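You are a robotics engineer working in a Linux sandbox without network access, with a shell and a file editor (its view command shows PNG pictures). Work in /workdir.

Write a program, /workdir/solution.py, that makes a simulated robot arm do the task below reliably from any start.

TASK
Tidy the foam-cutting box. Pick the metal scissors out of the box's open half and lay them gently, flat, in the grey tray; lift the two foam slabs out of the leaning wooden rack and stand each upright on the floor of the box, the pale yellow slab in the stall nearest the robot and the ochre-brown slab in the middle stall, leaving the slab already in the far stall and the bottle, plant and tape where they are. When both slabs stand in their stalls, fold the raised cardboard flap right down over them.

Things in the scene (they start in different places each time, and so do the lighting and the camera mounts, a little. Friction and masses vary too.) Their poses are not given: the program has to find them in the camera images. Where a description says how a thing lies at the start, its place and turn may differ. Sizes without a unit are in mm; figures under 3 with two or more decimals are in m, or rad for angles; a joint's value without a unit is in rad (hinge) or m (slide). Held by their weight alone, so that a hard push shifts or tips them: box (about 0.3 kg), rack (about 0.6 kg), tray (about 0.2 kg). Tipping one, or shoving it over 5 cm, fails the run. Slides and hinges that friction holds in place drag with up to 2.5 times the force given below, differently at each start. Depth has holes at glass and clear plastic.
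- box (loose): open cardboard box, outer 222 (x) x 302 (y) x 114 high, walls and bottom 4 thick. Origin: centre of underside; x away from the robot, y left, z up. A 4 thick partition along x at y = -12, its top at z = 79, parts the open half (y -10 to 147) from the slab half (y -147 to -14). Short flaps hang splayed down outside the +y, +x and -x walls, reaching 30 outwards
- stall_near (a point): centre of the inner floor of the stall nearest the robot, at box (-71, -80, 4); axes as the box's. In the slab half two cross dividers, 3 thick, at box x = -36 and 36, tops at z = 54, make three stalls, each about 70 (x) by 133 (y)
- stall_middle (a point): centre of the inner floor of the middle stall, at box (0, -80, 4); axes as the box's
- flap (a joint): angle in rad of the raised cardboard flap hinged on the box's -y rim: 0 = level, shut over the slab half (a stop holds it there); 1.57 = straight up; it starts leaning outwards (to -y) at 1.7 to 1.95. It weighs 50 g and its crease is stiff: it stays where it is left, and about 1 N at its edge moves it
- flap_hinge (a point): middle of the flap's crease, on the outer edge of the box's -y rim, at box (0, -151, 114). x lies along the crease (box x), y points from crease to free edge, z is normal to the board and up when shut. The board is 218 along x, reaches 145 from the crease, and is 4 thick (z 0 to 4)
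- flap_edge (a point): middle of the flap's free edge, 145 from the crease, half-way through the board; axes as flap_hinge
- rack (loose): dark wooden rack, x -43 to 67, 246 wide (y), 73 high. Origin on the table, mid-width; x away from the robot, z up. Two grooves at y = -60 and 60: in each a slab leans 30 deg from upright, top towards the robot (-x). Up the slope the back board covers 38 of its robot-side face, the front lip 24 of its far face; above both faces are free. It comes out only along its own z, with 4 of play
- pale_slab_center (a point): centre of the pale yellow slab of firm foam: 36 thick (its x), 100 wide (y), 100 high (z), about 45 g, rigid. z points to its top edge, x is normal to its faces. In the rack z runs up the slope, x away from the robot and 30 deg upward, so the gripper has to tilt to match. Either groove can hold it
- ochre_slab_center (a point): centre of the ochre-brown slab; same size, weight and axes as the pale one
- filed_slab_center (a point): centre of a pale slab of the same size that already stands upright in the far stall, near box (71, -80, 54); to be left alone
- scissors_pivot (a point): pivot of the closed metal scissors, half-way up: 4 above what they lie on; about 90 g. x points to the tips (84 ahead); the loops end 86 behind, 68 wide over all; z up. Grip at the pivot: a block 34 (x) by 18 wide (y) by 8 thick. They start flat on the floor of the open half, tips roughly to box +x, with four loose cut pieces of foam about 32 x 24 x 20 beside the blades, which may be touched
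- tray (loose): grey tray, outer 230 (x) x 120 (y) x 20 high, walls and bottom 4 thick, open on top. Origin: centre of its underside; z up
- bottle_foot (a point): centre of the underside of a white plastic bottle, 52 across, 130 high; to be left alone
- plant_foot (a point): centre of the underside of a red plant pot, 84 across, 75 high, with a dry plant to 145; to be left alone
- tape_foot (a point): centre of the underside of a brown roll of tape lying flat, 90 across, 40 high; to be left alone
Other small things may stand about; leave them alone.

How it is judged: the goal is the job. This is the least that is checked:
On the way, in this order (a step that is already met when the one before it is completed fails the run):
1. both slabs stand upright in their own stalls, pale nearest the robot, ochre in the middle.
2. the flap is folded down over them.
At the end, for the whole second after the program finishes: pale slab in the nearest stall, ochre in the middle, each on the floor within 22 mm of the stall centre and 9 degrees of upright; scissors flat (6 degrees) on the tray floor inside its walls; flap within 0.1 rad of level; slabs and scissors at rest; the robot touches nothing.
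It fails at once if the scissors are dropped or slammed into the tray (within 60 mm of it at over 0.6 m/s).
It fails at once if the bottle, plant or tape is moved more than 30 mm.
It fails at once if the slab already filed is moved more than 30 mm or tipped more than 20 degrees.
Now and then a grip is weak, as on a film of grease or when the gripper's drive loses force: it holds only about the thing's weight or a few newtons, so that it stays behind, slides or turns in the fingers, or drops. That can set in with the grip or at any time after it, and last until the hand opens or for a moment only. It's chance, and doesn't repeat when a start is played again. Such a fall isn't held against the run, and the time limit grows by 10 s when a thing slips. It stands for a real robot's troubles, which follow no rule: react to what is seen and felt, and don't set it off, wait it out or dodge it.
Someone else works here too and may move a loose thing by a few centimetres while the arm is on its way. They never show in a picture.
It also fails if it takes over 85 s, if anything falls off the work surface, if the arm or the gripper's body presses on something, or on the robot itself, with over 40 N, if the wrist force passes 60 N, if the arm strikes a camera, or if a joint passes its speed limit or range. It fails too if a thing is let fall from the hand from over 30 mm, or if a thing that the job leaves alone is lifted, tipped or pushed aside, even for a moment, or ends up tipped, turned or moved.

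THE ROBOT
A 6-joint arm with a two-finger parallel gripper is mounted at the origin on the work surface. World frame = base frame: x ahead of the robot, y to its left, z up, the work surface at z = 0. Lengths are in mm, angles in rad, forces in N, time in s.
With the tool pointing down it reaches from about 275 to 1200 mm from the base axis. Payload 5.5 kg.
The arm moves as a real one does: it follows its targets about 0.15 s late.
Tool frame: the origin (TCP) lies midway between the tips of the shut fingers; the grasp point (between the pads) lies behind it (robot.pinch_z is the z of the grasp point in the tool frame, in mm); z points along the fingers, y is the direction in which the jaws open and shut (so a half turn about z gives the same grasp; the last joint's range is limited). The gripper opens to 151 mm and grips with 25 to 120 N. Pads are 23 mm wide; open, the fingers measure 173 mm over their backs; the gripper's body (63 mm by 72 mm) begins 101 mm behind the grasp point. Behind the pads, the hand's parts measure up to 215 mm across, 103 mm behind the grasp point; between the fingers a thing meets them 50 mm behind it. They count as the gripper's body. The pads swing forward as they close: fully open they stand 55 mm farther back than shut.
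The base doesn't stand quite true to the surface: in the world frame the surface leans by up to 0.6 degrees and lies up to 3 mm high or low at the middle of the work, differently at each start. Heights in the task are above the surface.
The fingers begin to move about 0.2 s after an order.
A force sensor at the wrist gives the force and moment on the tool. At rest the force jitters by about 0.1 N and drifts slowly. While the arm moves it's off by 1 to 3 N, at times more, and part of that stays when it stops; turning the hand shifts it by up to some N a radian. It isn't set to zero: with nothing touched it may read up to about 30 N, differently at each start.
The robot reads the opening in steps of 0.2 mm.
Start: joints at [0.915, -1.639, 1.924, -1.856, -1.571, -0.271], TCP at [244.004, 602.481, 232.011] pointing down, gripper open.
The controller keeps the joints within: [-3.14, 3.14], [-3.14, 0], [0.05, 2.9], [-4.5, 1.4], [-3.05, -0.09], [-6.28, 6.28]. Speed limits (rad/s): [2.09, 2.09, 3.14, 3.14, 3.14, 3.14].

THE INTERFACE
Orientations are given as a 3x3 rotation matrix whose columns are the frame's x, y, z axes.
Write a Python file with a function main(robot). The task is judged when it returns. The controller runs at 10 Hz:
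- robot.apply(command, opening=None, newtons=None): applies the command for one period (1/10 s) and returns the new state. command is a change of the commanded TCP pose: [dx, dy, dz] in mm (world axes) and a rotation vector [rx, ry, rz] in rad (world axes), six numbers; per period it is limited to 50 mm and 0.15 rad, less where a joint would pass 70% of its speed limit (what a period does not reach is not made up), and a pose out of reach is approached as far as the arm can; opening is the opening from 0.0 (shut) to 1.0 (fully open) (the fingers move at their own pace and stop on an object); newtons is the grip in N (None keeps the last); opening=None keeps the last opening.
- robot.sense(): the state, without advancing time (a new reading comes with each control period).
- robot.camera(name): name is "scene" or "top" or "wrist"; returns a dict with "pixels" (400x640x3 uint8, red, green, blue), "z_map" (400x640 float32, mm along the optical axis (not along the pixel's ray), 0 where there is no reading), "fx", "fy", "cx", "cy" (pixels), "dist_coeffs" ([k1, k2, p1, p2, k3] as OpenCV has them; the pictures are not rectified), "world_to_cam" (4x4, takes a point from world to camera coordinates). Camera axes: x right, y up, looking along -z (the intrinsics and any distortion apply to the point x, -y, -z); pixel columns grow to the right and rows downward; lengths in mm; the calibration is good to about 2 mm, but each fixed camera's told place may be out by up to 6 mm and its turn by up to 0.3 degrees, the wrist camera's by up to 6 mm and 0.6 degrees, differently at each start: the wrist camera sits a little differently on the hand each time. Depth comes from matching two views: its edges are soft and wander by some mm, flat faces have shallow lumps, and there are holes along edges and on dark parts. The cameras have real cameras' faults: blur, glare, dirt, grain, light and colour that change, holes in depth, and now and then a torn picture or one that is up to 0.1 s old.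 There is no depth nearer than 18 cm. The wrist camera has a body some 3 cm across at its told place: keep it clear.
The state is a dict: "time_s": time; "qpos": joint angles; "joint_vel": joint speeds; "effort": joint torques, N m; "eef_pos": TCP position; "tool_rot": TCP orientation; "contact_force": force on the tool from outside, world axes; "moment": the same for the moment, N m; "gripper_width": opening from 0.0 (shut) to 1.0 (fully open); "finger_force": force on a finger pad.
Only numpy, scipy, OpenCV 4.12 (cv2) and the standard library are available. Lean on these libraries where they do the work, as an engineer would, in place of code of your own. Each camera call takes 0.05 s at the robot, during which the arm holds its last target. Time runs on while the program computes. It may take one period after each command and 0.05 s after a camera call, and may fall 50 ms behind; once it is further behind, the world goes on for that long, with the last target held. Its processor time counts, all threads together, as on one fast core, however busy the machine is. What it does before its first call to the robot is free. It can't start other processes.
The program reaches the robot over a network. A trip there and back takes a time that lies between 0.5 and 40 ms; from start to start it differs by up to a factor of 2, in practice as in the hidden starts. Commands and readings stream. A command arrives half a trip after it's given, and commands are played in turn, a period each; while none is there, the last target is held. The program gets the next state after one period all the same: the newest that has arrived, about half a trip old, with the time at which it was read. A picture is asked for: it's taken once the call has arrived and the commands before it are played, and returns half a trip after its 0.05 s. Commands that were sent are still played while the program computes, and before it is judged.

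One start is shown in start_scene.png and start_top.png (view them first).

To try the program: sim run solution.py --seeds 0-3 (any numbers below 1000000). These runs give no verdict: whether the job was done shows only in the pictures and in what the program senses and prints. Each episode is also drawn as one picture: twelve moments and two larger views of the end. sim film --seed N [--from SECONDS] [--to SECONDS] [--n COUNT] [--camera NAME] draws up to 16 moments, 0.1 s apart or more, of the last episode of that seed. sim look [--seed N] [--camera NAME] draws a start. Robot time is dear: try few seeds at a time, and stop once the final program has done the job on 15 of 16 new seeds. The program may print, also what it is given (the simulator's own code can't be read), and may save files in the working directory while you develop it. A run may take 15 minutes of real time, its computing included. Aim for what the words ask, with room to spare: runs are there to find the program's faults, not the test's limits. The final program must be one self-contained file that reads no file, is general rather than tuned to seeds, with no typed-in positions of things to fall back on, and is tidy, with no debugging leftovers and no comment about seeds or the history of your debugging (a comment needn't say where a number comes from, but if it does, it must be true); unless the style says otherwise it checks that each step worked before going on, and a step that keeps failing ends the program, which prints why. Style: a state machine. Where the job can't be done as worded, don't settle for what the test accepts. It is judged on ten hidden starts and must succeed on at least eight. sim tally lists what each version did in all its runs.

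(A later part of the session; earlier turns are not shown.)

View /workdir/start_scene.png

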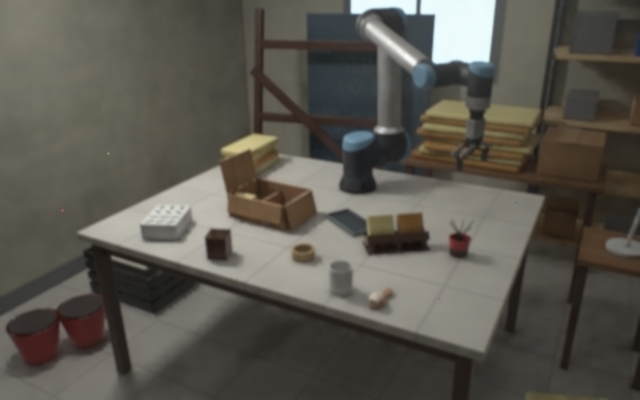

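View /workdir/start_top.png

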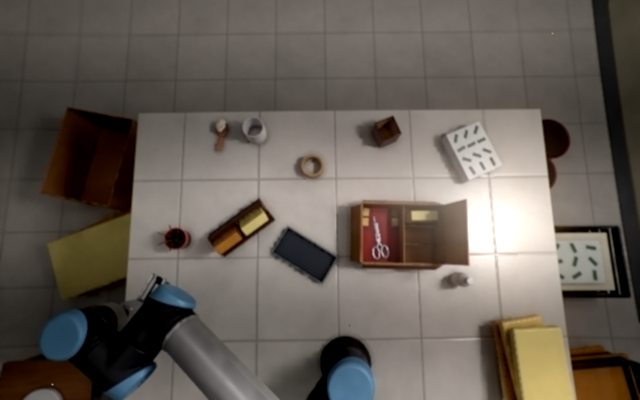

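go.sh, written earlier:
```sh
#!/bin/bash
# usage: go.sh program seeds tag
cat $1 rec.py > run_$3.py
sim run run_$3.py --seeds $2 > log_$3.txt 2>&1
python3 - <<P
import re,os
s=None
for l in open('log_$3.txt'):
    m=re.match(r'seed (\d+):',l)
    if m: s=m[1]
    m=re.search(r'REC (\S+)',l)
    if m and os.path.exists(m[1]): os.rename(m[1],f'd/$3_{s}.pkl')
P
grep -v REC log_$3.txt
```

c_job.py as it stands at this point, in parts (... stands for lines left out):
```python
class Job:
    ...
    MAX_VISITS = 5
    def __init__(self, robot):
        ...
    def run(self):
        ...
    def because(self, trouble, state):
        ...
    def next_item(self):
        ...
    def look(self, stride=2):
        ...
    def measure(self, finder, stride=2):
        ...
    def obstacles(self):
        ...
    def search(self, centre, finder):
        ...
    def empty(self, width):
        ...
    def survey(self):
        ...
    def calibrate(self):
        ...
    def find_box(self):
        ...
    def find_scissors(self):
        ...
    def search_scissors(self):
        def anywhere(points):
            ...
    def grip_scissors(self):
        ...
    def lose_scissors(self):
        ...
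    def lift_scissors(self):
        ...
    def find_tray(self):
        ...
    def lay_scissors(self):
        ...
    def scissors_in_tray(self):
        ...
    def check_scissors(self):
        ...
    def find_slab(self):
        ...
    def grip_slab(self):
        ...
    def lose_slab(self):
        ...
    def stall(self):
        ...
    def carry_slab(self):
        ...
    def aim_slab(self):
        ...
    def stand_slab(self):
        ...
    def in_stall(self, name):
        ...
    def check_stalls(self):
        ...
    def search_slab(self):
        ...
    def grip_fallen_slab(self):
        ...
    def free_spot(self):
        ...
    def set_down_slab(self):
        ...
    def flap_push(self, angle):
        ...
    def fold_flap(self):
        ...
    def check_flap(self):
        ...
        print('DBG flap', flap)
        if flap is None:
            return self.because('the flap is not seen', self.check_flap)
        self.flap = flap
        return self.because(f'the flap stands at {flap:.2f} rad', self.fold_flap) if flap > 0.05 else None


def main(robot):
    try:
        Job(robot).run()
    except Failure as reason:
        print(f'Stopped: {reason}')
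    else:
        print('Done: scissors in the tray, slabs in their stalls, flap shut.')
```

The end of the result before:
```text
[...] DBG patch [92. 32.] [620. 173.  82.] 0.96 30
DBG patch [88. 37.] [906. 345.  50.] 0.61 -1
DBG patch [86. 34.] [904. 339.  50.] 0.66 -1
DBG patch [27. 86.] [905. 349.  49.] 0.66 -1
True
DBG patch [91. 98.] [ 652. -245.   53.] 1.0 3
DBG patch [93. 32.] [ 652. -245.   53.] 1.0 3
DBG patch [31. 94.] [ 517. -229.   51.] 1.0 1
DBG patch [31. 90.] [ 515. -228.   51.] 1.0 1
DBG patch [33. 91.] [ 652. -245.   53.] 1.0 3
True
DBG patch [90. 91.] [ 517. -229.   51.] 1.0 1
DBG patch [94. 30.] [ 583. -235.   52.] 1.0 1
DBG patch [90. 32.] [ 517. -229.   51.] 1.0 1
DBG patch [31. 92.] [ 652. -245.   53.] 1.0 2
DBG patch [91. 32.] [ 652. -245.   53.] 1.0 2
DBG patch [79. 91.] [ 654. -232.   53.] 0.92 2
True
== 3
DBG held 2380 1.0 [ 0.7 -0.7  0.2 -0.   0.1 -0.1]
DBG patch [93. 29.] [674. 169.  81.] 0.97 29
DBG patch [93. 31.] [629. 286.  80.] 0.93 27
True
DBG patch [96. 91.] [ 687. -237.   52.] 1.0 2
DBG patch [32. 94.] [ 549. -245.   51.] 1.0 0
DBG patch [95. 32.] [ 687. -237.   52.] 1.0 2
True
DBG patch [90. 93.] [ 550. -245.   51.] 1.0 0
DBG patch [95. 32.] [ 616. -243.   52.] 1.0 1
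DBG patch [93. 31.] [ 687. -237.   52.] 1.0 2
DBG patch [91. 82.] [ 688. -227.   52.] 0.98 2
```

```bash
cd /workdir; cat a_base.py a_find.py b_arm.py c_job.py > p4.py; time ./go.sh p4.py 4-7 b
```

```text
seed 4: ran (47.21 s, 0.17 s of it while the program computed)
  peaks (forces smoothed over 0.04 s; joint_speed as a share of its limit): {'wrist_N': 15.61, 'joint_speed': 0.51}
  printed:
      0.0 s  survey (scissors)
    DBG survey [0.57 0.74 0.55]
    DBG lead 0.5894024
      0.0 s  calibrate (scissors)
    DBG off [1.51317443 1.28572946 5.34475923]
      2.8 s  find_box (scissors)
    DBG box [330, 791] [11.   5.3  4.2] -5.8
      2.9 s  find_scissors (scissors)
    DBG scissors 13 0.58 762 0.99 0.5
      3.9 s  grip_scissors (scissors)
    DBG width 14.476173740053051 39.972118735313416
      6.5 s  lift_scissors (scissors)
      9.3 s  find_tray (scissors)
    DBG tray 43 [np.int64(63), np.int64(68)] [-3. -9.  0.] 55.0
    DBG tray 45 [np.int64(45), np.int64(54)] [0. 0. 0.] 55.0
     10.9 s  lay_scissors (scissors)
    DBG held 14.476173740053051 [-3.   0.  -2.5] -0.3
    DBG touch True -0.06743709202707038
     13.8 s  check_scissors (scissors)
    DBG scissors 13 0.51 733 0.99 0.5
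    DBG tray 66 [np.int64(68), np.int64(158)] [0. 0. 0.] 55.0
    DBG ends [[87.6, -0.8, 6.8], [-82.4, 32.7, 8.2], [-82.3, -35.3, 8.0]]
     14.8 s  find_slab (pale)
    DBG slab 0.88 1.0 [ 3.1 -3.5  6.2  1.1 -0.3  3. ]
    DBG slab 0.89 1.0 [ 2.3  0.2  0.3 -0.   0.4  0.4]
     17.7 s  grip_slab (pale)
    DBG width 35.35983421750663 28.37921440601349
     19.2 s  carry_slab (pale)
     21.9 s  aim_slab (pale)
    DBG box [513, 513] [-1.1 -1.5 -0.8] -6.3
    DBG held 2225 1.0 [ 1.7 -0.6 -0.8  0.  -0.6 -0. ]
     22.2 s  stand_slab (pale)
    DBG held 2322 0.96 [ 0.1 -0.5 -0.   0.  -0.  -0. ]
    DBG touch True 1.816177360681408
     25.7 s  check_stalls (pale)
    DBG box [723, 723] [-0.1 -0.2  0.3] -6.0
    DBG slab 0.88 1.0 [ 6.4 -1.1  0.8 -0.7  0.3 -0.1]
     26.4 s  find_slab (ochre)
    DBG slab 0.87 1.0 [ 0.6  2.4 -0.2 -0.5  0.1  1.1]
    DBG slab 0.89 1.0 [ 0.   0.4  0.5 -0.1  0.  -1.1]
     30.0 s  grip_slab (ochre)
    DBG width 35.35983421750663 29.026736319065094
     31.4 s  carry_slab (ochre)
     34.4 s  aim_slab (ochre)
    DBG box [338, 338] [ 0.1 -0.  -0.1] -6.1
    DBG held 2218 1.0 [ 1.  -0.3  0.4  0.  -0.3 -0. ]
     34.7 s  stand_slab (ochre)
    DBG held 2348 0.95 [ 0.1 -0.2 -0.   0.  -0.1 -0. ]
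    DBG touch True 1.4464649707473711
     38.3 s  check_stalls (ochre)
    DBG box [661, 661] [-0.  -0.   0.1] -6.1
    DBG slab 0.88 1.0 [ 6.5 -1.   0.8 -0.7  0.3 -0.2]
    DBG slab 0.83 1.0 [ 3.5 -0.7  0.7 -0.6  0.3  0.4]
     39.0 s  fold_flap (flap)
    DBG touch True [ 0.21132219 94.12421277  4.21910271]
     44.9 s  check_flap (flap)
    DBG box [624, 624] [1.8 1.3 0.7] -6.0
    DBG flap 0.0036892351472897766
    Done: scissors in the tray, slabs in their stalls, flap shut.
seed 5: ran (47.26 s, 0.2 s of it while the program computed)
  peaks (forces smoothed over 0.04 s; joint_speed as a share of its limit): {'wrist_N': 15.81, 'joint_speed': 0.51}
  printed:
      0.0 s  survey (scissors)
    DBG survey [0.51 0.79 0.74]
    DBG lead -0.96612364
      0.0 s  calibrate (scissors)
    DBG off [5.27854301 2.86337067 2.79619246]
      2.8 s  find_box (scissors)
    DBG box [898, 898] [ 4.5  5.7 -1.9] -3.2
      2.9 s  find_scissors (scissors)
    DBG scissors 13 0.46 743 0.95 0.2
      3.9 s  grip_scissors (scissors)
    DBG width 14.476173740053051 40.17499923706055
      6.6 s  lift_scissors (scissors)
      8.9 s  find_tray (scissors)
    DBG tray 57 [np.int64(60), np.int64(68)] [-6. -3.  0.] 61.0
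    DBG tray 51 [np.int64(49), np.int64(44)] [0. 0. 0.] 61.0
     10.5 s  lay_scissors (scissors)
    DBG held 14.238859416445626 [-4.2  0.  -2.1] -0.1
    DBG touch True -1.028660271060791
     13.6 s  check_scissors (scissors)
    DBG scissors 13 0.56 750 0.99 0.3
    DBG tray 67 [np.int64(68), np.int64(145)] [0. 0. 0.] 61.0
    DBG ends [[87.4, -2.7, 7.5], [-82.3, 33.0, 6.7], [-82.9, -35.0, 7.0]]
     14.6 s  find_slab (pale)
    DBG slab 0.88 1.0 [ 2.8 -0.1  7.  -0.  -0.4 -0.4]
    DBG slab 0.88 1.0 [-2.9  0.2  0.3 -0.  -0.5 -0.4]
     17.4 s  grip_slab (pale)
    DBG width 35.35983421750663 29.178068339824677
     18.9 s  carry_slab (pale)
     21.7 s  aim_slab (pale)
    DBG box [576, 576] [-0.9 -1.5 -0.7] -3.3
    DBG held 2173 1.0 [-0.2  0.1 -0.6 -0.1  0.6  0. ]
     22.0 s  stand_slab (pale)
    DBG held 2306 0.95 [-0.  -0.  -0.1 -0.1 -0.2  0. ]
    DBG touch True -0.7521673276613257
     26.1 s  check_stalls (pale)
    DBG box [748, 748] [-1.1  0.3  0.1] -3.5
    DBG slab 0.88 1.0 [ 5.5 -1.8 -0.9  0.2  0.1  0. ]
     26.8 s  find_slab (ochre)
    DBG slab 0.88 1.0 [ 1.2 -0.6 -0.1  0.3 -0.2 -0.3]
    DBG slab 0.89 1.0 [-0.5  0.1  0.2  0.  -0.2  1.1]
     29.9 s  grip_slab (ochre)
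    DBG width 35.35983421750663 28.34405779838562
     31.3 s  carry_slab (ochre)
     33.8 s  aim_slab (ochre)
    DBG box [515, 515] [ 0.7 -1.  -0.1] -3.6
    DBG held 2112 1.0 [ 0.8 -0.   4.  -0.   0.1 -0. ]
     34.1 s  stand_slab (ochre)
    DBG held 2241 0.95 [-0.2  0.1  0.  -0.   0.   0. ]
    DBG touch True -0.49942758005065
     38.0 s  check_stalls (ochre)
    DBG box [673, 673] [-0.5  0.8  0.2] -3.5
    DBG slab 0.87 1.0 [ 5.3 -1.7 -1.   0.2 -0.  -0. ]
    DBG slab 0.87 1.0 [ 2.5 -2.  -0.6  0.1 -0.3  0.9]
     38.7 s  fold_flap (flap)
    DBG touch True [ 0.2101915  94.14259053  2.7614111 ]
     44.8 s  check_flap (flap)
    DBG box [601, 601] [0.9 1.6 0.8] -3.5
    DBG flap -0.008159471775765217
    Done: scissors in the tray, slabs in their stalls, flap shut.
seed 6: ran (44.9 s, 0.12 s of it while the program computed)
  peaks (forces smoothed over 0.04 s; joint_speed as a share of its limit): {'wrist_N': 13.41, 'joint_speed': 0.44}
  printed:
      0.0 s  survey (scissors)
    DBG survey [0.33 0.73 0.46]
    DBG lead -0.5246793
      0.0 s  calibrate (scissors)
    DBG off [ 1.08665123  2.55668626 -4.28445883]
      2.6 s  find_box (scissors)
    DBG box [907, 907] [-3.1  6.5  3. ] -1.4
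      2.8 s  find_scissors (scissors)
    DBG scissors 13 0.46 722 0.99 0.4
      3.6 s  grip_scissors (scissors)
    DBG width 14.476173740053051 40.29393911361694
      6.3 s  lift_scissors (scissors)
      8.5 s  find_tray (scissors)
    DBG tray 60 [np.int64(115), np.int64(58)] [  3. -24.   0.] 63.0
    DBG tray 65 [np.int64(48), np.int64(45)] [3. 0. 0.] 63.0
     10.1 s  lay_scissors (scissors)
    DBG held 14.238859416445626 [-3.   0.  -1.9] -0.1
    DBG touch True -0.3883242811821592
     13.0 s  check_scissors (scissors)
    DBG scissors 13 0.52 737 0.99 0.3
    DBG tray 68 [np.int64(72), np.int64(126)] [-3. -0.  0.] 63.0
    DBG ends [[89.3, -2.0, 7.1], [-80.5, 32.9, 8.1], [-80.9, -35.1, 7.9]]
     14.0 s  find_slab (pale)
    DBG slab 0.86 1.0 [ 3.5  4.3  6.3 -1.2  0.2 -0.4]
    DBG slab 0.88 1.0 [-0.7  0.8  0.3  0.1 -0.4 -1.1]
     16.9 s  grip_slab (pale)
    DBG width 35.35983421750663 28.922162353992462
     18.3 s  carry_slab (pale)
     20.8 s  aim_slab (pale)
    DBG box [693, 693] [-1.4 -2.1 -0.7] -1.6
    DBG held 2421 1.0 [ 1.   0.2  0.1 -0.  -0.2 -0. ]
     21.1 s  stand_slab (pale)
    DBG held 2566 0.95 [-0.1  0.   0.  -0.  -0.  -0. ]
    DBG touch True 0.8559137819828777
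     24.9 s  check_stalls (pale)
    DBG box [825, 825] [-1.1 -0.1  0.2] -1.8
    DBG slab 0.87 1.0 [ 5.7 -1.4  0.4 -0.5  0.2  0.2]
     25.6 s  find_slab (ochre)
    DBG slab 0.86 1.0 [ 1.4 -5.5 -0.5 -0.2  0.4  0.4]
    DBG slab 0.88 1.0 [-2.6  0.3 -0.1  0.  -0.1  0.5]
     28.3 s  grip_slab (ochre)
    DBG width 35.35983421750663 28.775111138820648
     29.7 s  carry_slab (ochre)
     31.9 s  aim_slab (ochre)
    DBG box [448, 448] [ 0.3 -0.6  0.1] -1.7
    DBG held 2424 1.0 [ 1.7 -0.3 -0.7 -0.  -0.6 -0. ]
     32.2 s  stand_slab (ochre)
    DBG held 2575 0.95 [-0.1 -0.  -0.  -0.   0.  -0. ]
    DBG touch True 0.09173948214571226
     36.1 s  check_stalls (ochre)
    DBG box [727, 727] [-0.1  0.7 -0.1] -1.8
    DBG slab 0.87 1.0 [ 5.6 -1.6  0.4 -0.4  0.4  0.7]
    DBG slab 0.85 1.0 [ 4.9 -1.5 -0.2 -0.5  0.3 -0.1]
     36.8 s  fold_flap (flap)
    DBG touch True [ 0.24598464 94.04807593  3.47948666]
     42.5 s  check_flap (flap)
    DBG box [669, 669] [1.7 1.3 0.9] -1.6
    DBG flap -0.0006772170245293169
    Done: scissors in the tray, slabs in their stalls, flap shut.
seed 7: ran (46.65 s, 0.58 s of it while the program computed)
  peaks (forces smoothed over 0.04 s; joint_speed as a share of its limit): {'wrist_N': 18.58, 'joint_speed': 0.52}
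  printed:
      0.0 s  survey (scissors)
    DBG survey [0.67 0.71 0.53]
    DBG lead 0.5692704
      0.0 s  calibrate (scissors)
    DBG off [ 0.28398801 -0.1090053  -0.97451988]
      2.8 s  find_box (scissors)
    DBG box [960, 960] [2.3 0.6 0.2] -3.5
      2.9 s  find_scissors (scissors)
    DBG scissors 13 0.5 751 0.96 0.1
      3.8 s  grip_scissors (scissors)
    DBG width 14.476173740053051 40.0026941877195
      6.5 s  lift_scissors (scissors)
      9.2 s  find_tray (scissors)
    DBG tray 58 [np.int64(72), np.int64(75)] [ 0. -3.  0.] 59.0
    DBG tray 50 [np.int64(53), np.int64(52)] [0. 0. 0.] 59.0
     10.8 s  lay_scissors (scissors)
    DBG held 14.476173740053051 [-2.9  0.  -2.1] -0.3
    DBG touch True -0.8365154212583228
     13.8 s  check_scissors (scissors)
    DBG scissors 13 0.55 743 0.99 0.6
    DBG tray 68 [np.int64(63), np.int64(154)] [0. 0. 0.] 59.0
    DBG ends [[86.5, -1.7, 7.7], [-83.4, 32.7, 6.6], [-83.6, -35.3, 7.3]]
     14.8 s  find_slab (pale)
    DBG slab 0.88 1.0 [ 4.2 -2.7  5.2  1.5 -1.   3.1]
    DBG slab 0.87 1.0 [ 1.   0.7  0.3  0.1  0.  -0.2]
     17.8 s  grip_slab (pale)
    DBG width 35.35983421750663 28.473977744579315
     19.3 s  carry_slab (pale)
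     21.5 s  aim_slab (pale)
    DBG box [616, 616] [-0.1 -2.  -1.2] -3.8
    DBG held 2380 1.0 [ 1.1 -0.9 -0.6 -0.1  0.1 -0. ]
     21.8 s  stand_slab (pale)
    DBG held 2498 0.95 [-0.1 -0.2 -0.1 -0.  -0.2 -0. ]
    DBG touch True -0.10864524530667552
     25.8 s  check_stalls (pale)
    DBG box [783, 783] [-0.3  0.3  0.2] -3.6
    DBG slab 0.88 1.0 [ 6.2 -1.8 -0.6 -0.2 -0.4  1.5]
     26.5 s  find_slab (ochre)
    DBG slab 0.89 1.0 [-1.9 -0.8  1.5 -0.1 -1.1  0.5]
    DBG slab 0.9 1.0 [ 0.1  0.9  0.4 -0.   0.1 -1.5]
     29.5 s  grip_slab (ochre)
    DBG width 35.35983421750663 28.243840634822845
     30.9 s  carry_slab (ochre)
     33.4 s  aim_slab (ochre)
    DBG box [432, 432] [ 0.5 -0.9 -0.3] -3.8
    DBG held 2397 1.0 [ 0.4 -0.9 -1.  -0.1  0.5 -0. ]
     33.7 s  stand_slab (ochre)
    DBG held 2523 0.95 [ 0.  -0.3  0.1 -0.1  0.1 -0. ]
    DBG touch True 0.43026365870031213
     37.6 s  check_stalls (ochre)
    DBG box [736, 736] [-0.6  0.9  0.3] -3.6
    DBG slab 0.88 1.0 [ 6.1 -1.6 -0.6 -0.2 -0.5  1.1]
    DBG slab 0.81 1.0 [ 4.6 -2.3  0.2 -0.1 -0.3  1.5]
     38.3 s  fold_flap (flap)
    DBG touch True [ 0.32135962 94.19164203  3.70351705]
     44.2 s  check_flap (flap)
    DBG box [666, 666] [2.5 1.3 1.4] -3.6
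    DBG flap -0.0029704314796806866
    Done: scissors in the tray, slabs in their stalls, flap shut.
seed 4 drawn, picture: /workdir/pics/film_33_4.png
seed 5 drawn, picture: /workdir/pics/film_33_5.png
seed 6 drawn, picture: /workdir/pics/film_33_6.png
seed 7 drawn, picture: /workdir/pics/film_33_7.png
4 run

real	4m8.490s
user	0m0.204s
sys	0m0.087s
```

```bash
cd /workdir; cat > inj.py <<'E'
import sys,pickle
# usage: inj.py out.py "seed:state:item:delay[:periods]" ...
tab={}
for a in sys.argv[2:]:
    f=a.split(':'); key=round(float(pickle.load(open(f'd/top{f[0]}.pkl','rb'))[0]['world_to_cam'][0,3]),1)
    tab.setdefault(key,[]).append([f[1],f[2],float(f[3]),int(f[4]) if len(f)>4 else 3])
src=''.join(open(n).read() for n in('a_base.py','a_find.py','b_arm.py','c_job.py'))
src+='''
_TAB=%r
_m0=main
def main(robot):
    plan=_TAB.get(round(float(robot.camera('top')['world_to_cam'][0,3]),1),[])
    armed=[]
    def hook(name):
        f=getattr(Job,name)
        def g(self):
            for p in list(plan):
                if p[0]==name and p[1]==self.item:
                    plan.remove(p); armed.append([self.arm.state['time_s']+p[2],p[3],None])
            return f(self)
        g.__name__=name; setattr(Job,name,g)
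    for n in {p[0] for p in plan}: hook(n)
    step=Arm.step
    def step2(self,goal):
        o=self.opening
        for a in armed:
            if self.state['time_s']>=a[0] and a[1]>0:
                if a[2] is None: a[2]=(self.width+9)/151; print('INJECT',self.state['time_s'],self.pose[:3,3].round())
                a[1]-=1; self.opening=a[2]
        step(self,goal); self.opening=o
    Arm.step=step2
    _m0(robot)
'''%tab
open(sys.argv[1],'w').write(src)
E
python3 inj.py p5.py 8:lift_scissors:scissors:1.5 9:carry_slab:pale:1.3 10:lift_scissors:scissors:0.6 10:carry_slab:ochre:1.6 11:carry_slab:pale:0.7; time ./go.sh p5.py 8-11 c | grep -vE "DBG (box|held|survey|lead|off)"
```

```text
seed 8: ran (53.43 s, 0.61 s of it while the program computed)
  peaks (forces smoothed over 0.04 s; joint_speed as a share of its limit): {'wrist_N': 15.05, 'joint_speed': 0.42}; upsets: ['tray was moved 16 mm at 8.5 s']
  printed:
      0.1 s  survey (scissors)
      0.1 s  calibrate (scissors)
      2.4 s  find_box (scissors)
      2.6 s  find_scissors (scissors)
    DBG scissors 13 0.5 739 0.97 0.7
      3.5 s  grip_scissors (scissors)
    DBG width 14.476173740053051 40.04379894215617
      6.1 s  lift_scissors (scissors)
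    INJECT 7.625 [474.  77. 194.]
             the scissors slipped out
      8.7 s  search_scissors (scissors)
    DBG scissors 13 0.34 704 0.97 0.2
    DBG scissors 60 0.34 704 0.97 0.2
    DBG ends [[32.7, -234.3, 4.8], [-46.5, -80.0, 4.2], [-99.7, -122.4, 4.4]]
      9.8 s  find_scissors (scissors)
    DBG scissors 13 0.58 743 0.99 0.6
     11.7 s  grip_scissors (scissors)
    DBG width 14.476173740053051 40.43424189090729
     14.4 s  lift_scissors (scissors)
     16.5 s  find_tray (scissors)
    DBG tray 67 [np.int64(79), np.int64(88)] [12. -3.  0.] 55.0
    DBG tray 69 [np.int64(46), np.int64(46)] [0. 0. 0.] 55.0
     18.1 s  lay_scissors (scissors)
    DBG touch True -0.28932471120569314
     20.9 s  check_scissors (scissors)
    DBG scissors 13 0.57 744 0.99 0.5
    DBG tray 72 [np.int64(138), np.int64(194)] [0. 0. 0.] 55.0
    DBG ends [[87.7, -2.8, 7.8], [-81.9, 32.8, 8.2], [-82.6, -35.2, 8.8]]
     21.9 s  find_slab (pale)
    DBG slab 0.88 1.0 [-0.1  0.3  5.4  0.9 -0.7  2.1]
    DBG slab 0.88 1.0 [ 0.7  0.2  0.1  0.1 -0.   2.2]
     24.9 s  grip_slab (pale)
    DBG width 35.59714854111406 28.120184540748596
     26.4 s  carry_slab (pale)
     28.9 s  aim_slab (pale)
     29.2 s  stand_slab (pale)
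    DBG touch True 0.34298441567216287
     33.1 s  check_stalls (pale)
    DBG slab 0.88 1.0 [ 5.8 -1.7 -0.1 -0.5 -0.4 -1.6]
     33.8 s  find_slab (ochre)
    DBG slab 0.86 1.0 [-4.2  2.6  0.  -1.2 -0.3  1. ]
    DBG slab 0.88 1.0 [ 0.1  0.6  0.5 -0.  -0.1 -3.3]
     36.6 s  grip_slab (ochre)
    DBG width 35.35983421750663 29.425000548362732
     38.1 s  carry_slab (ochre)
     40.4 s  aim_slab (ochre)
     40.7 s  stand_slab (ochre)
    DBG touch True 0.6847836357655979
     44.5 s  check_stalls (ochre)
    DBG slab 0.88 1.0 [ 5.6 -1.7 -0.2 -0.5 -0.3 -1.7]
    DBG slab 0.84 1.0 [ 4.7 -1.1  0.1 -0.5 -0.2  1.5]
     45.2 s  fold_flap (flap)
    DBG touch True [ 0.30999974 94.10245441  3.52699086]
     51.1 s  check_flap (flap)
    DBG flap 6.845104895421977e-05
    Done: scissors in the tray, slabs in their stalls, flap shut.
seed 9: ran (75.1 s, 0.47 s of it while the program computed)
  peaks (forces smoothed over 0.04 s; joint_speed as a share of its limit): {'wrist_N': 18.03, 'joint_speed': 0.65}; upsets: ['tray was moved 22 mm at 12.8 s']
  printed:
      0.1 s  survey (scissors)
      0.1 s  calibrate (scissors)
      2.6 s  find_box (scissors)
      2.8 s  find_scissors (scissors)
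    DBG scissors 13 0.32 719 0.94 0.5
    DBG scissors 60 0.31 719 0.94 0.5
      3.7 s  grip_scissors (scissors)
    DBG width 14.476173740053051 40.52466828233908
      6.4 s  lift_scissors (scissors)
             the scissors slipped out
      7.4 s  find_scissors (scissors)
    DBG scissors 13 0.44 722 0.95 0.5
      8.1 s  grip_scissors (scissors)
    DBG width 14.476173740053051 40.50394930258676
     10.7 s  lift_scissors (scissors)
     13.1 s  find_tray (scissors)
    DBG tray 46 [np.int64(48), np.int64(58)] [-27.  18.   0.] 63.0
    DBG tray 68 [np.int64(49), np.int64(51)] [0. 0. 0.] 65.0
     14.6 s  lay_scissors (scissors)
    DBG touch True -0.2174681083624055
     17.5 s  check_scissors (scissors)
    DBG scissors 13 0.56 742 0.99 0.2
    DBG tray 60 [np.int64(74), np.int64(153)] [0. 0. 0.] 65.0
    DBG ends [[89.4, -2.4, 7.2], [-80.3, 32.8, 7.3], [-80.8, -35.2, 7.5]]
     18.5 s  find_slab (pale)
    DBG slab 0.88 1.0 [-8.9  0.6  9.4  1.   0.  -0. ]
    DBG slab 0.88 1.0 [-0.5 -0.3  0.2  0.   0.2 -0.1]
     21.4 s  grip_slab (pale)
    DBG width 35.35983421750663 28.271022140979767
     22.9 s  carry_slab (pale)
    INJECT 24.25 [492. 306. 236.]
             the slab slipped out
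     25.4 s  search_slab (pale)
    DBG patch [91. 99.] [478. 128.  17.] 0.99 -2
    DBG loose [[ 1.0000e-02  5.0000e-01  8.6000e-01  4.7827e+02]
     [-1.0000e-02  8.6000e-01 -5.0000e-01  1.2767e+02]
     [-1.0000e+00 -1.0000e-02  1.0000e-02  1.6940e+01]
     [ 0.0000e+00  0.0000e+00  0.0000e+00  1.0000e+00]]
    DBG hindered inf
    DBG hindered inf
    DBG hindered inf
    DBG hindered inf
    DBG hindered inf
    DBG hindered inf
    DBG hindered inf
    DBG hindered inf
    DBG hindered inf
    DBG hindered inf
    DBG hindered inf
    DBG hindered inf
     27.8 s  grip_fallen_slab (pale)
    DBG hindered 821
    DBG width 99.67201591511936 False
     31.9 s  set_down_slab (pale)
    DBG touch True -6.2929299100733616 True [[ 6.6000e-01 -3.4000e-01 -6.6000e-01  5.0496e+02]
     [-2.4000e-01 -9.4000e-01  2.4000e-01  1.6620e+02]
     [-7.1000e-01  0.0000e+00 -7.1000e-01  5.1970e+01]
     [ 0.0000e+00  0.0000e+00  0.0000e+00  1.0000e+00]]
     38.7 s  find_slab (pale)
    DBG slab 0.86 1.0 [ 6.  -0.7  5.1 -0.1 -0.3 -0.6]
    DBG slab 0.89 1.0 [-2.3 -0.2  0.  -0.  -0.4 -0.1]
     42.1 s  grip_slab (pale)
    DBG width 35.35983421750663 28.799808025360107
     43.6 s  carry_slab (pale)
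     45.7 s  aim_slab (pale)
     46.1 s  stand_slab (pale)
    DBG touch True -0.32283990882922353
     50.0 s  check_stalls (pale)
    DBG slab 0.88 1.0 [ 7.  -1.1 -0.2 -0.3 -0.1  1.1]
     50.7 s  find_slab (ochre)
    DBG slab 0.86 1.0 [ 4.4 -3.7 -0.7  0.6  0.4  0.9]
    DBG slab 0.89 1.0 [-2.1  0.1  0.1  0.  -0.6 -1.3]
     53.7 s  grip_slab (ochre)
    DBG width 35.35983421750663 28.320411443710327
     55.1 s  carry_slab (ochre)
     57.5 s  aim_slab (ochre)
     57.8 s  stand_slab (ochre)
    DBG touch True -0.6984923667508127
     61.9 s  check_stalls (ochre)
    DBG slab 0.87 1.0 [ 6.7 -1.2 -0.5 -0.2  0.   0.7]
    DBG slab 0.84 1.0 [ 3.9 -1.2 -0.6 -0.1  0.1  1.5]
     62.6 s  check_scissors (scissors)
    DBG scissors 13 0.57 744 0.99 0.3
    DBG tray 66 [np.int64(71), np.int64(145)] [0. 0. 0.] 65.0
    DBG ends [[89.4, -2.9, 7.2], [-80.2, 32.8, 7.4], [-80.9, -35.2, 7.7]]
     64.6 s  fold_flap (flap)
    DBG touch True [ 0.83788631 93.56840056  2.57649037]
     72.7 s  check_flap (flap)
    DBG flap -0.002912222527266854
    Done: scissors in the tray, slabs in their stalls, flap shut.
seed 10: ran (61.46 s, 0.4 s of it while the program computed)
  peaks (forces smoothed over 0.04 s; joint_speed as a share of its limit): {'wrist_N': 18.45, 'joint_speed': 0.41}
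  printed:
      0.1 s  survey (scissors)
      0.1 s  calibrate (scissors)
      2.8 s  find_box (scissors)
      3.0 s  find_scissors (scissors)
    DBG scissors 13 0.53 731 0.99 0.3
      3.9 s  grip_scissors (scissors)
    DBG width 14.476173740053051 40.36810219287872
      6.4 s  lift_scissors (scissors)
    INJECT 7.0083 [ 609. -129.   48.]
             the scissors slipped out
      8.1 s  find_scissors (scissors)
    DBG scissors 13 0.54 731 0.99 0.3
      9.2 s  grip_scissors (scissors)
    DBG width 14.476173740053051 40.368322134017944
     11.8 s  lift_scissors (scissors)
     14.2 s  find_tray (scissors)
    DBG tray 53 [np.int64(65), np.int64(59)] [-3. -3.  0.] 55.0
    DBG tray 62 [np.int64(55), np.int64(55)] [0. 0. 0.] 55.0
     15.7 s  lay_scissors (scissors)
    DBG touch True -0.5574443439970391
     18.7 s  check_scissors (scissors)
    DBG scissors 13 0.57 753 0.99 0.2
    DBG tray 60 [np.int64(66), np.int64(145)] [ 0. -3.  0.] 57.0
    DBG ends [[88.2, -0.4, 7.2], [-80.5, 39.2, 7.6], [-82.8, -28.7, 7.5]]
     19.7 s  find_slab (pale)
    DBG slab 0.88 1.0 [0.4 2.8 5.6 1.8 0.6 4.4]
    DBG slab 0.88 1.0 [-0.   0.8 -0.   0.1 -0.1 -1.2]
     22.6 s  grip_slab (pale)
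    DBG width 35.35983421750663 28.261393904685974
     24.0 s  carry_slab (pale)
     26.2 s  aim_slab (pale)
     26.5 s  stand_slab (pale)
    DBG touch True 0.33145903365274876
     30.4 s  check_stalls (pale)
    DBG slab 0.88 1.0 [ 6.  -0.8  0.3 -0.1  0.7  0.1]
     31.1 s  find_slab (ochre)
    DBG slab 0.88 1.0 [ 2.5 -2.   0.9 -0.1  0.6 -0.7]
    DBG slab 0.88 1.0 [-1.6  0.4  0.4  0.  -0.4 -0.9]
     34.1 s  grip_slab (ochre)
    DBG width 35.35983421750663 28.22889804840088
     35.6 s  carry_slab (ochre)
    INJECT 37.2917 [557.  36. 232.]
             the slab slipped out
     38.4 s  search_slab (ochre)
    DBG patch [92. 68.] [ 524. -267.   72.] 0.5 19
    DBG patch [30. 90.] [ 524. -269.   55.] 0.98 4
    DBG patch [30. 92.] [ 662. -285.   54.] 1.0 4
    DBG patch [28. 92.] [ 572. -146.   55.] 0.97 4
    DBG patch [93. 95.] [ 572. -146.   55.] 0.96 4
    DBG loose [[ 9.6000e-01 -2.9000e-01 -1.0000e-02  5.7216e+02]
     [ 2.9000e-01  9.6000e-01 -1.0000e-02 -1.4639e+02]
     [ 1.0000e-02  0.0000e+00  1.0000e+00  5.4720e+01]
     [ 0.0000e+00  0.0000e+00  0.0000e+00  1.0000e+00]]
     41.0 s  find_slab (ochre)
    DBG slab 0.87 1.0 [-0.8 -2.6  0.2 -0.3  0.7 -2.6]
    DBG slab 0.87 1.0 [-1.   0.4  0.2 -0.   0.1  1.5]
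     44.8 s  grip_slab (ochre)
    DBG width 35.35983421750663 28.332119286060333
     46.3 s  carry_slab (ochre)
     47.8 s  aim_slab (ochre)
     48.1 s  stand_slab (ochre)
    DBG touch True -0.08610557750199632
     52.0 s  check_stalls (ochre)
    DBG slab 0.89 1.0 [ 7.6 -1.3 -0.  -0.2  0.5  0.3]
    DBG slab 0.71 0.99 [ 4.1 -1.6 -0.5 -0.2  0.1  0.5]
     52.7 s  fold_flap (flap)
    DBG touch True [ 0.37863462 94.06068521  3.16216895]
     59.0 s  check_flap (flap)
    DBG flap -0.0011006876893946069
    Done: scissors in the tray, slabs in their stalls, flap shut.
seed 11: ran (72.28 s, 0.54 s of it while the program computed)
  peaks (forces smoothed over 0.04 s; joint_speed as a share of its limit): {'wrist_N': 13.53, 'joint_speed': 0.7}
  printed:
      0.1 s  survey (scissors)
      0.1 s  calibrate (scissors)
      2.7 s  find_box (scissors)
      2.9 s  find_scissors (scissors)
    DBG scissors 13 0.54 735 0.99 0.9
      3.8 s  grip_scissors (scissors)
    DBG width 14.476173740053051 40.188131872010615
      6.4 s  lift_scissors (scissors)
      9.1 s  find_tray (scissors)
    DBG tray 61 [np.int64(75), np.int64(72)] [ -3. -12.   0.] 63.0
    DBG tray 59 [np.int64(50), np.int64(52)] [-3. -0.  0.] 65.0
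     10.7 s  lay_scissors (scissors)
    DBG touch True -0.2483060663311467
     13.5 s  check_scissors (scissors)
    DBG scissors 13 0.51 726 0.98 1.4
    DBG tray 66 [np.int64(65), np.int64(149)] [3. 0. 0.] 65.0
    DBG ends [[85.2, -3.2, 7.2], [-84.6, 31.9, 7.1], [-85.1, -36.0, 8.7]]
     14.5 s  find_slab (pale)
    DBG slab 0.86 1.0 [ 4.4 -3.6  1.4 -2.1 -1.2 -4.5]
    DBG slab 0.87 1.0 [-2.5  0.4  0.5 -0.2  0.   1.1]
     17.2 s  grip_slab (pale)
    DBG width 35.35983421750663 28.268094062805176
     18.7 s  carry_slab (pale)
    INJECT 19.3833 [596. 198. 137.]
             the slab slipped out
     20.5 s  search_slab (pale)
    DBG patch [98. 80.] [611. 317.  83.] 0.72 30
    DBG patch [93. 93.] [512. 196.  14.] 1.0 -6
    DBG patch [94. 32.] [617. 317.  74.] 0.94 21
    DBG patch [ 26. 101.] [677. 206. -13.] 0.88 -67
    DBG loose [[ 1.0000e-02  9.7000e-01  2.2000e-01  5.1188e+02]
     [-2.0000e-02  2.2000e-01 -9.7000e-01  1.9615e+02]
     [-1.0000e+00  1.0000e-02  2.0000e-02  1.3530e+01]
     [ 0.0000e+00  0.0000e+00  0.0000e+00  1.0000e+00]]
    DBG hindered inf
    DBG hindered inf
    DBG hindered inf
    DBG hindered inf
    DBG hindered inf
    DBG hindered inf
    DBG hindered inf
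    DBG hindered inf
    DBG hindered inf
    DBG hindered inf
    DBG hindered inf
    DBG hindered inf
     22.6 s  grip_fallen_slab (pale)
    DBG hindered 1173
    DBG resync [ 1.28304631e+01  1.03937060e+01 -3.03371206e+01 -4.07037726e-03
     -5.74139345e-03 -8.35322444e-03]
    DBG width 0.23731432360742705 False
             the fallen slab was not gripped
     29.5 s  search_slab (pale)
    DBG resync [ 4.44796452e+01  5.75621693e+01 -6.33369211e+01 -7.66230492e-02
     -5.82247478e-03  9.11487080e-03]
    DBG patch [57. 94.] [611. 312.  89.] 0.53 36
    DBG patch [93. 91.] [513. 197.  15.] 1.0 -4
    DBG patch [95. 32.] [618. 317.  76.] 0.97 23
    DBG patch [ 27. 102.] [682. 203.  -9.] 0.9 -63
    DBG loose [[ 1.0000e-02  9.7000e-01  2.4000e-01  5.1325e+02]
     [-2.0000e-02  2.4000e-01 -9.7000e-01  1.9733e+02]
     [-1.0000e+00  1.0000e-02  2.0000e-02  1.4980e+01]
     [ 0.0000e+00  0.0000e+00  0.0000e+00  1.0000e+00]]
    DBG hindered inf
    DBG hindered inf
    DBG hindered inf
    DBG hindered inf
    DBG hindered inf
    DBG hindered inf
    DBG hindered inf
    DBG hindered inf
    DBG hindered inf
    DBG hindered inf
    DBG hindered inf
    DBG hindered inf
     32.8 s  grip_fallen_slab (pale)
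    DBG hindered 1082
    DBG resync [ 1.25435760e+01  9.92980758e+00 -2.74895050e+01 -4.37917024e-03
     -4.51506505e-03 -7.96268754e-03]
    DBG width 0.23731432360742705 False
             the fallen slab was not gripped
     39.9 s  search_slab (pale)
    DBG resync [ 4.67163617e+01  5.83299887e+01 -6.15387942e+01 -8.06171395e-02
      1.99347502e-03  8.79524783e-03]
    DBG patch [59. 95.] [611. 313.  88.] 0.54 36
    DBG patch [92. 91.] [513. 198.  15.] 0.99 -4
    DBG patch [33. 94.] [618. 316.  76.] 0.97 23
    DBG patch [ 26. 102.] [677. 203. -12.] 0.89 -66
    DBG loose [[ 1.0000e-02  9.7000e-01  2.3000e-01  5.1309e+02]
     [-1.0000e-02  2.3000e-01 -9.7000e-01  1.9765e+02]
     [-1.0000e+00  1.0000e-02  2.0000e-02  1.5040e+01]
     [ 0.0000e+00  0.0000e+00  0.0000e+00  1.0000e+00]]
    DBG hindered inf
    DBG hindered inf
    DBG hindered inf
    DBG hindered inf
    DBG hindered inf
    DBG hindered inf
    DBG hindered inf
    DBG hindered inf
    DBG hindered inf
    DBG hindered inf
    DBG hindered inf
    DBG hindered inf
     43.2 s  grip_fallen_slab (pale)
    DBG hindered 1056
    DBG resync [ 1.27388764e+01  1.04754291e+01 -2.84227051e+01 -4.65198518e-03
     -5.18421821e-03 -8.32458077e-03]
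    DBG width 0.23731432360742705 False
             the fallen slab was not gripped
     50.2 s  search_slab (pale)
    DBG resync [ 4.61357816e+01  5.82467702e+01 -6.18868343e+01 -7.90961764e-02
     -8.41039889e-04  9.06726103e-03]
    DBG patch [91. 93.] [513. 196.  15.] 0.99 -4
    DBG patch [ 26. 102.] [677. 203. -12.] 0.89 -66
    DBG patch [33. 94.] [618. 316.  76.] 0.97 23
    DBG loose [[ 1.0000e-02  9.7000e-01  2.2000e-01  5.1331e+02]
     [-1.0000e-02  2.2000e-01 -9.7000e-01  1.9589e+02]
     [-1.0000e+00  1.0000e-02  2.0000e-02  1.5070e+01]
     [ 0.0000e+00  0.0000e+00  0.0000e+00  1.0000e+00]]
    DBG hindered inf
    DBG hindered inf
    DBG hindered inf
    DBG hindered inf
    DBG hindered inf
    DBG hindered inf
    DBG hindered inf
    DBG hindered inf
    DBG hindered inf
    DBG hindered inf
    DBG hindered inf
    DBG hindered inf
     53.5 s  grip_fallen_slab (pale)
    DBG hindered 1003
    DBG resync [ 1.27920202e+01  1.05361743e+01 -2.87399191e+01 -4.70552933e-03
     -5.37307617e-03 -8.43940901e-03]
    DBG width 0.23731432360742705 False
             the fallen slab was not gripped
     60.6 s  search_slab (pale)
    DBG resync [ 4.55799612e+01  5.77680057e+01 -6.21967689e+01 -7.78324127e-02
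     -2.70858855e-03  9.12029284e-03]
    DBG patch [58. 94.] [609. 312.  92.] 0.54 38
    DBG patch [33. 95.] [618. 317.  76.] 0.97 23
    DBG patch [93. 91.] [514. 195.  15.] 0.99 -4
    DBG patch [ 26. 102.] [679. 204. -10.] 0.9 -64
    DBG loose [[ 1.0000e-02  9.7000e-01  2.3000e-01  5.1386e+02]
     [-1.0000e-02  2.3000e-01 -9.7000e-01  1.9490e+02]
     [-1.0000e+00  1.0000e-02  2.0000e-02  1.5080e+01]
     [ 0.0000e+00  0.0000e+00  0.0000e+00  1.0000e+00]]
    DBG hindered inf
    DBG hindered inf
    DBG hindered inf
    DBG hindered inf
    DBG hindered inf
    DBG hindered inf
    DBG hindered inf
    DBG hindered inf
    DBG hindered inf
    DBG hindered inf
    DBG hindered inf
    DBG hindered inf
     64.0 s  grip_fallen_slab (pale)
    DBG hindered 974
    DBG resync [ 1.25655847e+01  9.93754894e+00 -2.72476217e+01 -4.51375423e-03
     -4.52498980e-03 -7.94305681e-03]
    DBG width 0.23731432360742705 False
             the fallen slab was not gripped
    Stopped: search_slab (pale) keeps failing; last trouble: the fallen slab was not gripped
seed 8 drawn, picture: /workdir/pics/film_37_8.png
seed 9 drawn, picture: /workdir/pics/film_37_9.png
seed 10 drawn, picture: /workdir/pics/film_37_10.png
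seed 11 drawn, picture: /workdir/pics/film_37_11.png
4 run

real	6m57.655s
user	0m0.176s
sys	0m0.082s
```

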